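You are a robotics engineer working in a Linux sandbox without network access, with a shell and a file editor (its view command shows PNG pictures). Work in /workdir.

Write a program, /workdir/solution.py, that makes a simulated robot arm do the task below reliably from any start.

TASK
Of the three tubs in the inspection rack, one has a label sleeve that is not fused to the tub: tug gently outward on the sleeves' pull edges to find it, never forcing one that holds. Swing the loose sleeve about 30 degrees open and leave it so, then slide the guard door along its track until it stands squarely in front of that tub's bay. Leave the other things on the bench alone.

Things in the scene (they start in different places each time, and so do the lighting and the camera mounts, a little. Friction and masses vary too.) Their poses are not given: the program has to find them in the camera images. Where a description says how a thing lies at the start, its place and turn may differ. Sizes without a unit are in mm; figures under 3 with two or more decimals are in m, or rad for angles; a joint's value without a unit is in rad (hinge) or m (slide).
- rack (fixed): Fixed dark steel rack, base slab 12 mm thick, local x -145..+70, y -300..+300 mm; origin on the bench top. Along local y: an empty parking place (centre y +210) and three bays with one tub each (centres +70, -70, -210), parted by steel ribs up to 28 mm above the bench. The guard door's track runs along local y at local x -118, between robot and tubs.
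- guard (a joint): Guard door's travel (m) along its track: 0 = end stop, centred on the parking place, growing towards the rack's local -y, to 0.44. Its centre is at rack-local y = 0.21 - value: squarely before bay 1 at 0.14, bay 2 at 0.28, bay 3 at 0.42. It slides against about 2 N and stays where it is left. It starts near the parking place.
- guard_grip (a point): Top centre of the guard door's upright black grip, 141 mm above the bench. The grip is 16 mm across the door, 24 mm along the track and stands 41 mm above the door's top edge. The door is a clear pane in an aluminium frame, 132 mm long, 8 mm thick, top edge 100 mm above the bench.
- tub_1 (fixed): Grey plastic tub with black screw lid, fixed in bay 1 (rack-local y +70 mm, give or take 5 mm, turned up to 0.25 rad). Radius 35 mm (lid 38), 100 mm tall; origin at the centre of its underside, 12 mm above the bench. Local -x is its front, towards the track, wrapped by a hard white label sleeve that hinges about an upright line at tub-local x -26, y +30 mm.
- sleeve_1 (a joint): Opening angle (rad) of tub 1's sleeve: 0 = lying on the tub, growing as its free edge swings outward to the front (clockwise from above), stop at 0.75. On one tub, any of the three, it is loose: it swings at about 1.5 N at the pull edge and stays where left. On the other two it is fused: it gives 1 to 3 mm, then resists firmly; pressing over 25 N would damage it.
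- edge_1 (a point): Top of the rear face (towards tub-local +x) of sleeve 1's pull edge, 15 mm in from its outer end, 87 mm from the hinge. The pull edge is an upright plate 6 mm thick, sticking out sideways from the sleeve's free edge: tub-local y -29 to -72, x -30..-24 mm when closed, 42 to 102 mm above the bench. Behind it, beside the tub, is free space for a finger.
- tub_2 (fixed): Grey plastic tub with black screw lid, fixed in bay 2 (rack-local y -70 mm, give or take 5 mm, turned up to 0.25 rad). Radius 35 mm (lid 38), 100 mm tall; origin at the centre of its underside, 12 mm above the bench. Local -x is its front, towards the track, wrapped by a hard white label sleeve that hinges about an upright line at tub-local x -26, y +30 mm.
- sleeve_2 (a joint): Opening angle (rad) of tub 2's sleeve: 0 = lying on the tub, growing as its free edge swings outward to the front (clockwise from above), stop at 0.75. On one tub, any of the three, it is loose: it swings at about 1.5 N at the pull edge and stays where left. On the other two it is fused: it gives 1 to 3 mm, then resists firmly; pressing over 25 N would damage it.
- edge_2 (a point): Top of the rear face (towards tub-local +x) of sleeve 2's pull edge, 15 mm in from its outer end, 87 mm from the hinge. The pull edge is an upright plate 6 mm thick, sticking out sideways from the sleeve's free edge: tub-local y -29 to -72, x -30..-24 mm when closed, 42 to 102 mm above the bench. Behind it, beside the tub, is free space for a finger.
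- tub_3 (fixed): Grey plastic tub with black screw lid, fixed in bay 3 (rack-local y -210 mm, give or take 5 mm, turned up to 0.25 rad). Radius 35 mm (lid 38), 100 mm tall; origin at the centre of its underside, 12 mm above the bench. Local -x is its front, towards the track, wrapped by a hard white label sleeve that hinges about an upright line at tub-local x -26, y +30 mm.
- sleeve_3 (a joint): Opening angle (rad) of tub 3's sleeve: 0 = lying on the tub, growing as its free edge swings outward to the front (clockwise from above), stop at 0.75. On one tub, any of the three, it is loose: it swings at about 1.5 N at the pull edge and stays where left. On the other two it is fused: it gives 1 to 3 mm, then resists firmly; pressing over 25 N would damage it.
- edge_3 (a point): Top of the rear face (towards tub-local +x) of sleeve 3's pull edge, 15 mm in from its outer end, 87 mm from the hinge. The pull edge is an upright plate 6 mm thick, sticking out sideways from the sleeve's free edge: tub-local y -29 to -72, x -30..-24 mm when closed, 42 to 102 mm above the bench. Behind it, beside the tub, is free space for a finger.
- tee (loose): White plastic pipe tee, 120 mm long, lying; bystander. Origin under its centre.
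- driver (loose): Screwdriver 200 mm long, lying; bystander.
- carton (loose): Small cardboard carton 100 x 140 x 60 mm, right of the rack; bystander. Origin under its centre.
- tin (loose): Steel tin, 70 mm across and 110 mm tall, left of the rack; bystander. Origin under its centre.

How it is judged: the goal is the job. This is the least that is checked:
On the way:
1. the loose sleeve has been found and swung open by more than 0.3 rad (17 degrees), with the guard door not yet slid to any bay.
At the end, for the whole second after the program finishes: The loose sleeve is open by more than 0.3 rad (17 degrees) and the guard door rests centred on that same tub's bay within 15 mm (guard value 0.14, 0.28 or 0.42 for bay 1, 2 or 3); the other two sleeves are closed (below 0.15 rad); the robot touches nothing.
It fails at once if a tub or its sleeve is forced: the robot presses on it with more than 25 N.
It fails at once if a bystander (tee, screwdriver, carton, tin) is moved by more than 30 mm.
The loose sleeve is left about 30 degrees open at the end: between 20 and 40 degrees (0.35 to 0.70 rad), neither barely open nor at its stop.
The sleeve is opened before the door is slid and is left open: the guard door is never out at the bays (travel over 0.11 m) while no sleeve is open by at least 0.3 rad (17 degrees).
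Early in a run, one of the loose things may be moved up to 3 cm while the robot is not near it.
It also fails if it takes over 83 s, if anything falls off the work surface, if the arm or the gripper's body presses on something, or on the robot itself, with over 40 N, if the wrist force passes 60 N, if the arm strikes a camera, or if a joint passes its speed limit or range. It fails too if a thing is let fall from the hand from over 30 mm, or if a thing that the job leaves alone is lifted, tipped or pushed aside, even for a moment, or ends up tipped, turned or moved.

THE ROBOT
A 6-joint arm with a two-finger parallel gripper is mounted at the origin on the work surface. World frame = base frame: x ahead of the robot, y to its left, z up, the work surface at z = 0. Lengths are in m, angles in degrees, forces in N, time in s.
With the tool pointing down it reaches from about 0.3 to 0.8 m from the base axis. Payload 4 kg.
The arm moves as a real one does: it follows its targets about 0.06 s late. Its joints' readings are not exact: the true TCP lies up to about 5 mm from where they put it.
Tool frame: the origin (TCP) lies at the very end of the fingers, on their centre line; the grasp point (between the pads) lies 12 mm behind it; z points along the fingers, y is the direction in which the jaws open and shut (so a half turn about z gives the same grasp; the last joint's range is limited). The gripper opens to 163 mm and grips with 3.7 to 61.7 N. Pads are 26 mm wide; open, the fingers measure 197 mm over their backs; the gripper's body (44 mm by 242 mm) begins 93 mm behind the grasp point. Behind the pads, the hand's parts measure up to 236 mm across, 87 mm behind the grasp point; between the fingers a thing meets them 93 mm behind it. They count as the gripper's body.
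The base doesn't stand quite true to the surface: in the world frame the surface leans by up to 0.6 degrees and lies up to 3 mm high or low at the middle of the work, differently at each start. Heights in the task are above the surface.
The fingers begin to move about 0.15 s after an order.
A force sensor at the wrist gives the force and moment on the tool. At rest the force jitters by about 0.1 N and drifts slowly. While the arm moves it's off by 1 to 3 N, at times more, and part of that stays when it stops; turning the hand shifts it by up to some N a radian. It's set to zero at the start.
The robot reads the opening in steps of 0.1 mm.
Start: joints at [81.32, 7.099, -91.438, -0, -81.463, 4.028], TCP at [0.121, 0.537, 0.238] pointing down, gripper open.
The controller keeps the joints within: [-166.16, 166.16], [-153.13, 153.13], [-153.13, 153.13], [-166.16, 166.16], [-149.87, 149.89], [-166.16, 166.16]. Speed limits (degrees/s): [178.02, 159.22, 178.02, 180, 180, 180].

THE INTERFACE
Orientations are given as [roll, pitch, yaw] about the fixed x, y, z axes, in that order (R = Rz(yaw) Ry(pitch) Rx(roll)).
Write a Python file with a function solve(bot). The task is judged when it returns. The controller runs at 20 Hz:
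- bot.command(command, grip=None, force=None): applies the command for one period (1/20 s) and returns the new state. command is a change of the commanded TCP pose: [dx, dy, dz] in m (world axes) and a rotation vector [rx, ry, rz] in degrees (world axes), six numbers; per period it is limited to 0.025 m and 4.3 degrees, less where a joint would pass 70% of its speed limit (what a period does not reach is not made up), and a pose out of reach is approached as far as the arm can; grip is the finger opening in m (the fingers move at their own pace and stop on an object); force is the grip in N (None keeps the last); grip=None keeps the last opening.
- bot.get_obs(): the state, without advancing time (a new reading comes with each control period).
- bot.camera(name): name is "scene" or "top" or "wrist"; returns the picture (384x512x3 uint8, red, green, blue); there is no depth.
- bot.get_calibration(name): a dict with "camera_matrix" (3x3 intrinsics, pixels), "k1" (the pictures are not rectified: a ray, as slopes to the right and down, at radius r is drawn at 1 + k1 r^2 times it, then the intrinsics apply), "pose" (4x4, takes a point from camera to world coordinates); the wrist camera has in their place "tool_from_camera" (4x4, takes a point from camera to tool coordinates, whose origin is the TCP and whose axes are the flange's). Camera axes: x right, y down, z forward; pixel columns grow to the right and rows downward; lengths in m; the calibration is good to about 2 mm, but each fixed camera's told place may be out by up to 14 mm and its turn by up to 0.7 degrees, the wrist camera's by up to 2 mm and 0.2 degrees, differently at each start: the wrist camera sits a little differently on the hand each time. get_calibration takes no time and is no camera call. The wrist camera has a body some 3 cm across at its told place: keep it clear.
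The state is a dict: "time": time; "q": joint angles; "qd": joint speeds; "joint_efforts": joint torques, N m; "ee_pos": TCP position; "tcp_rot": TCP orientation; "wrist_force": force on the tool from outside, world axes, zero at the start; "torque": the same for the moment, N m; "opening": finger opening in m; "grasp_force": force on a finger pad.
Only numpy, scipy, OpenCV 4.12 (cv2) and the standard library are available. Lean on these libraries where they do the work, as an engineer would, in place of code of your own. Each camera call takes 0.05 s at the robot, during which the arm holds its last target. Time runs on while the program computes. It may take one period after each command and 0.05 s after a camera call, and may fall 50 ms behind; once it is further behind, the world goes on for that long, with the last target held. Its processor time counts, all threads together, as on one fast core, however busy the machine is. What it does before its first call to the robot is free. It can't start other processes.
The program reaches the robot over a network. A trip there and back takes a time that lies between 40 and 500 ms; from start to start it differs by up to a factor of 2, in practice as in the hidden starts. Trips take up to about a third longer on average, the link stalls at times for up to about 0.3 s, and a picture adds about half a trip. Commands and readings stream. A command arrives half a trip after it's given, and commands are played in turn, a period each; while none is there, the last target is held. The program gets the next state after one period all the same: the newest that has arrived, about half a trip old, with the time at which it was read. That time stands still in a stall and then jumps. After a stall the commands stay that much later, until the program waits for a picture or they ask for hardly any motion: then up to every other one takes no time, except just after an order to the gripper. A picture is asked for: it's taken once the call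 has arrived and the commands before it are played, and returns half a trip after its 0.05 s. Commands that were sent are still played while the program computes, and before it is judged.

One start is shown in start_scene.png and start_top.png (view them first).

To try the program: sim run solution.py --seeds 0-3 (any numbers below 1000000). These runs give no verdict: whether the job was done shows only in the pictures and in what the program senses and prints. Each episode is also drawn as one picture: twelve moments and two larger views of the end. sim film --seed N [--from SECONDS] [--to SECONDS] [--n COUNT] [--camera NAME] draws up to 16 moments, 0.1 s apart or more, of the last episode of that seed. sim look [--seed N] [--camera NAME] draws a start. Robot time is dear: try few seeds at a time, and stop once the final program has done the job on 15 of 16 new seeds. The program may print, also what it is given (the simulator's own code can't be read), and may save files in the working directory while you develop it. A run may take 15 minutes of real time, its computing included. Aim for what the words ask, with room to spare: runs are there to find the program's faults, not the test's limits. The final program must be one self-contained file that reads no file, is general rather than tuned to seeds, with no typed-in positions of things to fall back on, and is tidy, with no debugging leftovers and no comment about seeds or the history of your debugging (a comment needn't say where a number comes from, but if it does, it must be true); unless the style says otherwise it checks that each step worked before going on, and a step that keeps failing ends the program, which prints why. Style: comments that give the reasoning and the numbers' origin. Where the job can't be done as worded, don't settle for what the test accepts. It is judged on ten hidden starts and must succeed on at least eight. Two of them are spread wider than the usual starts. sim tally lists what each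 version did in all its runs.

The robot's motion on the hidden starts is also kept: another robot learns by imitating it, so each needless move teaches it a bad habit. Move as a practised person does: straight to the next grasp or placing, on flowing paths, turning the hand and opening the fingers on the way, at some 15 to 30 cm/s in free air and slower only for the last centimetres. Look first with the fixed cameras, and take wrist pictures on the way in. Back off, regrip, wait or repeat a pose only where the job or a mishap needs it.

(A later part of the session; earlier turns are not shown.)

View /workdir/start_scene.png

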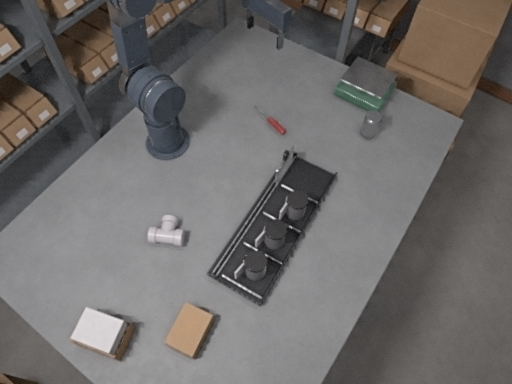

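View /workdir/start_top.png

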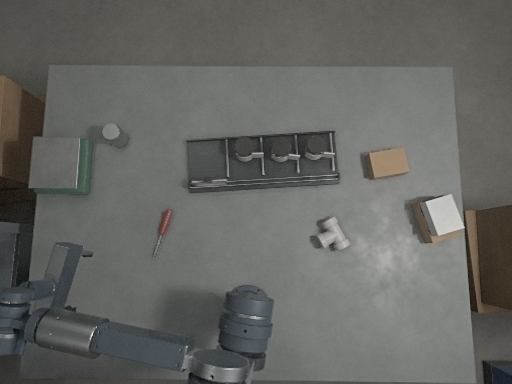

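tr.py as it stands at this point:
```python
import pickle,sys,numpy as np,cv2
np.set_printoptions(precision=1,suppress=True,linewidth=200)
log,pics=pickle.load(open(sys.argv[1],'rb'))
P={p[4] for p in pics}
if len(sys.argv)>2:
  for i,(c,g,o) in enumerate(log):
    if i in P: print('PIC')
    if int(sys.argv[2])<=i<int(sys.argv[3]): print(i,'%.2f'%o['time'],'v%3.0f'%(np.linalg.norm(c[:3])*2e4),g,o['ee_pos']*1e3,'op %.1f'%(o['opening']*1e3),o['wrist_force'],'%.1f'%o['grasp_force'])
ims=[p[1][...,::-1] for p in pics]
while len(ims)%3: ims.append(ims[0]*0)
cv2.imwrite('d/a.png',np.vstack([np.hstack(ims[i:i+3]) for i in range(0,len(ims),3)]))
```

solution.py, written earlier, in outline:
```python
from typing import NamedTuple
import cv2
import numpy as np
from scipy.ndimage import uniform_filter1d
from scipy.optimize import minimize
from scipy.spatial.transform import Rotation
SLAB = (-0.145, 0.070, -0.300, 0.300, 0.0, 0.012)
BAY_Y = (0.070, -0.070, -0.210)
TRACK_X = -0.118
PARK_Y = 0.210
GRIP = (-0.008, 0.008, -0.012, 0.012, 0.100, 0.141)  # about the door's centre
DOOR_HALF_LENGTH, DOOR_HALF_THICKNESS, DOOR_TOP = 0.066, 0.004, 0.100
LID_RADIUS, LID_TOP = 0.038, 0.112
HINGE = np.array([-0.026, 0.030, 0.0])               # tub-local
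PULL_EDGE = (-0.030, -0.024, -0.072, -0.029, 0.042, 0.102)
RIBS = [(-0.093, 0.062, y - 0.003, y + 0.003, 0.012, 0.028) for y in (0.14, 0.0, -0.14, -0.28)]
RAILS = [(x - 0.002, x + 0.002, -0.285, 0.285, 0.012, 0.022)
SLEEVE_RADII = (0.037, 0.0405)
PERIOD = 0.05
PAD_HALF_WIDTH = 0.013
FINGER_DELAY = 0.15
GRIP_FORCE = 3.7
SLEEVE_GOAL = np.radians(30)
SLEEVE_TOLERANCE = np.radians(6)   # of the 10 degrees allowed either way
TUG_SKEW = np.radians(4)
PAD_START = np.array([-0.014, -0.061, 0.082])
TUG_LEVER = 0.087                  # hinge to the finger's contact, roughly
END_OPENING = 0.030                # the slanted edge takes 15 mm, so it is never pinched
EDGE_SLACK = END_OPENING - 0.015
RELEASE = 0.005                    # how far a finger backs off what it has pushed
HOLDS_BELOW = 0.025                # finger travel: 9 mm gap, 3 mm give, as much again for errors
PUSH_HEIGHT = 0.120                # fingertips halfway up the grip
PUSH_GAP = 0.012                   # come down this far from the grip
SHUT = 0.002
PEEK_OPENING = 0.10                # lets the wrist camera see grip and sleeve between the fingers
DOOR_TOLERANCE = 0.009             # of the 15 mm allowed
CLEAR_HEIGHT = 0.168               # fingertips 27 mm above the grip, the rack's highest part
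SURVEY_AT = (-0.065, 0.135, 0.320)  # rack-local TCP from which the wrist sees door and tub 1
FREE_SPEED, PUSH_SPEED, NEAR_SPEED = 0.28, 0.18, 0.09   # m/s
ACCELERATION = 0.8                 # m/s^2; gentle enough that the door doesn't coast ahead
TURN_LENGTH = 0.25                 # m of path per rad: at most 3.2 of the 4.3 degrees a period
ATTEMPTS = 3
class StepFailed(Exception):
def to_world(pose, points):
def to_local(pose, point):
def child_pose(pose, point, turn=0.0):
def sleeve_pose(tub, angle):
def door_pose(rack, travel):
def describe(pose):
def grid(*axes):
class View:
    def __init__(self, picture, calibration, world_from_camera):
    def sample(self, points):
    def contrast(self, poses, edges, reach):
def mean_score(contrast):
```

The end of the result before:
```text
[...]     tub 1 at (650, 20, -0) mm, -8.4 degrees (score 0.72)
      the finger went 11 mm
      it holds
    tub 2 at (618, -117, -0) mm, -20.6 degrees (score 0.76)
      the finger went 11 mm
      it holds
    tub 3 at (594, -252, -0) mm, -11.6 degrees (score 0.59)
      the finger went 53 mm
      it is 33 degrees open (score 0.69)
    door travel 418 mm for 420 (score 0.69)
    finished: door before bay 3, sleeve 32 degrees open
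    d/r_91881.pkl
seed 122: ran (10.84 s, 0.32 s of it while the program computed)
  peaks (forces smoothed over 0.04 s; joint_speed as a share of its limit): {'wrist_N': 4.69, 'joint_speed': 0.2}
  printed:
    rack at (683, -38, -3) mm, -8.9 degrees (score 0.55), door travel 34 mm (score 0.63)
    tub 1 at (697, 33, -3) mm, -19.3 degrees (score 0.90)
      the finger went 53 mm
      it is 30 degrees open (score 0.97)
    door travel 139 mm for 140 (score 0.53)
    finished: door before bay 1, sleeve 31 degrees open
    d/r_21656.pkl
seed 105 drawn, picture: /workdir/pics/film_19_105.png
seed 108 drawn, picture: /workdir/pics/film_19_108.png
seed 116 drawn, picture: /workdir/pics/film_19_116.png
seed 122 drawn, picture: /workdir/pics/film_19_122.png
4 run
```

```bash
cd /workdir; cat > m4.py <<'E'
from solution import *
import pickle
def tool(o):
    T=np.eye(4); T[:3,:3]=Rotation.from_euler('xyz',o['tcp_rot'],degrees=True).as_matrix(); T[:3,3]=o['ee_pos']; return T
def proj(v,P):
    q=(P-v.position)@v.axes; u=q[:,:2]/q[:,2:]; u=u*(1+v.k1*(u**2).sum(1,keepdims=True)); return u*v.matrix[0,0]+v.matrix[:2,2]
rows=[]
for f,tub in (('18612',(.585,.106,0,np.radians(8.4))),('75295',(.588,-.014,-.001,np.radians(10.7)))):
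    log,pics=pickle.load(open(f'd/r_{f}.pkl','rb')); W=[p for p in pics if p[0]=='wrist']; out=[]
    for n,im,c,o,_ in (W[0],W[1],W[-1]):
        v=View(im,c,tool(o)@c['tool_from_camera']); a,s=fit_sleeve(v,np.array(tub)); sp=sleeve_pose(np.array(tub),a); print(a,s,o['opening'])
        I=cv2.resize(im[:,100:420,::-1],None,fx=2,fy=2,interpolation=cv2.INTER_CUBIC)
        E=np.vstack([pull_edge_outline(v,sp),arc_edges(.0405,.102,np.radians(np.arange(130,220,4)))])
        for P in (to_world(sp,E[:,:3]),to_world(tub,arc_edges(.038,.112,np.arange(0,6.3,.15))[:,:3])):
            for u in proj(v,P): cv2.circle(I,(int((u[0]-100)*2+1),int(u[1]*2+1)),1,(0,0,255),-1)
        out.append(I)
    rows.append(np.hstack(out))
cv2.imwrite('d/b.png',np.vstack(rows))
E
python3 m4.py; python3 tr.py d/r_18612.pkl 85 115
```

View /workdir/d/b.png

```text
-0.009999999999999995 0.3840714 0.137268
0.6200000000000001 0.5067797 0.032240000000000005
0.49000000000000016 0.37586677 0.09982
6.938893903907228e-18 0.4636749 0.137268
0.6400000000000001 0.4500247 0.031496
0.4400000000000001 0.41018158 0.09982
PIC
PIC
85 4.82 v  0 None [511.4  37.3  81.2] op 137.3 [-0.3  0.   0. ] 0.0
86 4.87 v  0 None [511.4  37.3  81.2] op 137.3 [-0.4  0.1 -0.1] 0.0
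87 4.92 v  0 None [511.4  37.3  81.2] op 135.8 [-0.5 -0.2 -0. ] 0.0
88 4.97 v  0 None [511.4  37.3  81.3] op 129.2 [-0.5 -0.1  0. ] 0.0
89 5.02 v  0 None [511.4  37.5  81.2] op 120.5 [-0.4  0.   0. ] 0.0
90 5.07 v  0 None [511.6  37.6  81.3] op 111.1 [ 1.5 -1.3  0. ] 0.9
91 5.12 v  0 None [511.8  37.7  81.4] op 101.4 [ 1.4 -1.  -0.7] 0.8
92 5.17 v  0 None [511.8  37.8  81.5] op 91.6 [ 1.9 -1.3 -1. ] 1.1
93 5.22 v  0 None [511.9  37.9  81.6] op 81.8 [ 1.7  0.2 -2.1] 1.1
94 5.27 v  0 None [512.   38.   81.7] op 71.9 [ 2.2  1.8 -0.4] 1.0
95 5.32 v  0 None [512.1  38.2  81.8] op 62.1 [ 2.1  1.8 -0.1] 1.0
96 5.37 v  0 None [512.2  38.3  81.9] op 52.3 [2.2 1.3 0. ] 1.0
97 5.42 v  0 None [512.2  38.3  82. ] op 42.4 [1.9 1.3 0.2] 1.0
98 5.47 v  0 None [512.2  38.3  82. ] op 34.6 [1.7 0.7 0.2] 0.9
99 5.52 v  0 None [512.2  38.3  82. ] op 31.6 [1.6 0.8 0.4] 0.8
100 5.57 v  0 0.04 [512.2  38.3  82. ] op 30.6 [1.6 0.7 0.3] 0.8
101 5.62 v  0 None [512.2  38.4  82. ] op 30.3 [1.4 0.7 0.3] 0.8
PIC
102 5.83 v  7 None [512.1  38.3  82. ] op 37.2 [-0.6 -0.2  0. ] 0.0
103 5.88 v 27 None [512.1  38.3  82. ] op 39.1 [-0.1  0.   0.1] 0.0
104 5.92 v 60 None [512.1  38.3  82. ] op 39.7 [-0.4 -0.1  0. ] 0.0
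105 5.97 v100 None [512.2  38.3  82.3] op 39.9 [ 0.1 -0.1 -0.3] 0.0
106 6.03 v140 None [511.3  38.2  83.2] op 39.9 [-0.3 -0.3 -0.6] 0.0
107 6.08 v180 None [509.6  37.9  85.6] op 39.9 [-0.6  0.4 -1. ] 0.0
108 6.12 v218 0.002 [508.7  37.8  90.7] op 40.1 [-0.2 -0.7 -1.8] 0.0
109 6.17 v235 None [508.8  37.8  98.6] op 40.1 [-0.9  0.3 -0.6] 0.0
110 6.22 v229 None [509.4  37.9 108.9] op 40.1 [ 0.2 -0.4 -1.5] 0.0
111 6.28 v215 None [509.9  38.5 120.8] op 40.1 [-0.3 -1.2 -0.1] 0.0
112 6.33 v217 None [510.1  40.2 133.3] op 38.6 [-0.2 -1.4 -0.4] 0.0
113 6.38 v239 None [509.9  43.8 145. ] op 32.0 [ 0.1  0.6 -0.8] 0.0
114 6.42 v262 None [508.9  49.8 154.8] op 23.3 [-0.2  0.8  2.6] 0.0
```

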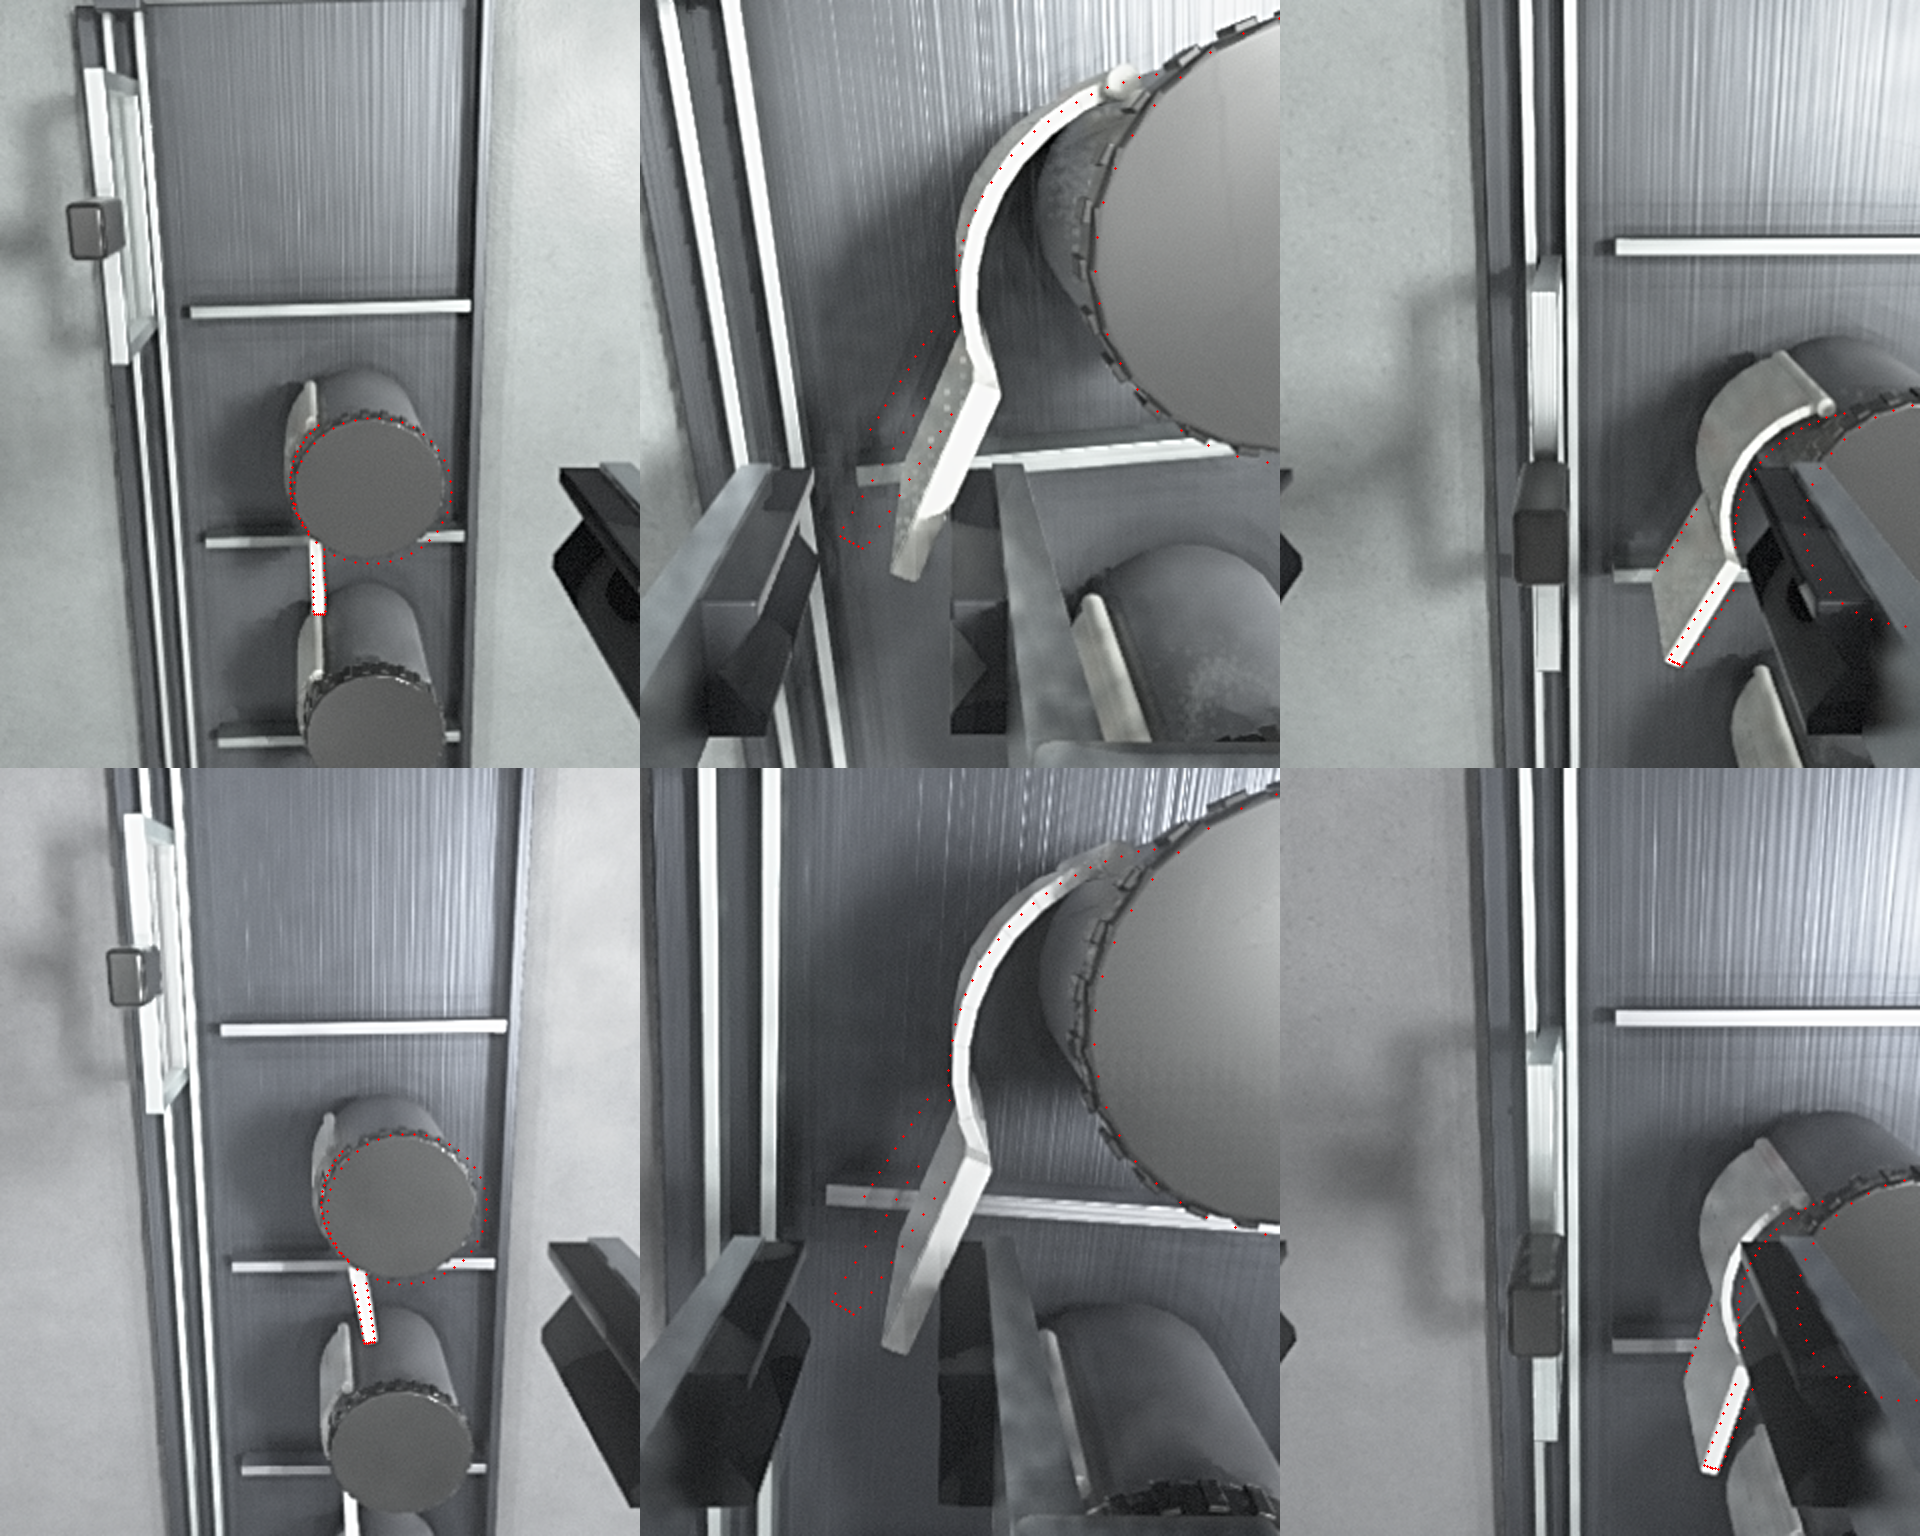

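```bash
cd /workdir; cat > m5.py <<'E'
import solution as S
from solution import *
import pickle,glob
np.set_printoptions(precision=2,suppress=True,linewidth=220)
def tool(o):
    T=np.eye(4); T[:3,:3]=Rotation.from_euler('xyz',o['tcp_rot'],degrees=True).as_matrix(); T[:3,3]=o['ee_pos']; return T
rs=np.arange(.035,.0391,.0005); print(rs*1e3)
for f in sorted(glob.glob('d/r_*')):
    log,pics=pickle.load(open(f,'rb')); V=[View(im,c,tool(o)@c['tool_from_camera']) for n,im,c,o,_ in pics if n=='wrist']
    r,_=search_rack(View(pics[0][1],pics[0][2],pics[0][2]['pose']),(.58,0),.3,np.radians(np.arange(-50,51,2)),.004,True)
    r,_=search_rack(V[0],r,.06,r[3]+np.radians(np.arange(-5,6)),.0025,False); r=fit_rack(V[0],r)
    for v in V[:2]:
        b=int(np.argmin(abs(to_local(r,v.position)[1]-.02-np.array(BAY_Y))))
        sh=np.arange(-.01,.01,.0005); P=grid(sh,sh,[0],[0]).reshape(-1,4)+child_pose(r,(0,BAY_Y[b],0))
        print(f,b,np.array([mean_score(abs(v.contrast(P,arc_edges(R,.112,np.arange(0,6.28,.1)),.0007))).max() for R in rs]))
E
python3 m5.py
```

```text
[35.  35.5 36.  36.5 37.  37.5 38.  38.5 39. ]
d/r_00364.pkl 0 [0.42 0.46 0.5  0.51 0.48 0.52 0.52 0.53 0.5 ]
d/r_00364.pkl 0 [0.33 0.4  0.4  0.45 0.42 0.42 0.39 0.35 0.37]
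d/r_18612.pkl 0 [0.26 0.3  0.34 0.34 0.34 0.32 0.34 0.34 0.33]
d/r_18612.pkl 0 [0.5  0.57 0.57 0.56 0.51 0.5  0.46 0.42 0.38]
d/r_21656.pkl 0 [0.33 0.4  0.44 0.42 0.44 0.48 0.49 0.51 0.49]
d/r_21656.pkl 0 [0.4  0.44 0.45 0.43 0.43 0.41 0.38 0.38 0.36]
d/r_38538.pkl 0 [0.36 0.39 0.42 0.41 0.41 0.41 0.4  0.4  0.4 ]
d/r_38538.pkl 1 [0.33 0.39 0.45 0.49 0.49 0.5  0.46 0.44 0.46]
d/r_39142.pkl 0 [0.31 0.34 0.36 0.37 0.45 0.48 0.48 0.49 0.49]
d/r_39142.pkl 1 [0.39 0.46 0.51 0.56 0.59 0.59 0.59 0.6  0.61]
d/r_72074.pkl 0 [0.31 0.34 0.39 0.41 0.39 0.4  0.4  0.41 0.4 ]
d/r_72074.pkl 0 [0.33 0.36 0.37 0.36 0.37 0.34 0.33 0.3  0.29]
d/r_75295.pkl 0 [0.27 0.3  0.32 0.32 0.33 0.33 0.32 0.31 0.31]
d/r_75295.pkl 0 [0.45 0.59 0.59 0.61 0.53 0.53 0.49 0.46 0.46]
d/r_86475.pkl 0 [0.33 0.36 0.4  0.41 0.44 0.45 0.48 0.5  0.52]
d/r_86475.pkl 1 [0.39 0.46 0.55 0.61 0.68 0.7  0.6  0.59 0.58]
d/r_91881.pkl 0 [0.34 0.38 0.42 0.42 0.44 0.48 0.47 0.46 0.45]
d/r_91881.pkl 1 [0.42 0.51 0.49 0.57 0.62 0.56 0.52 0.49 0.51]
```

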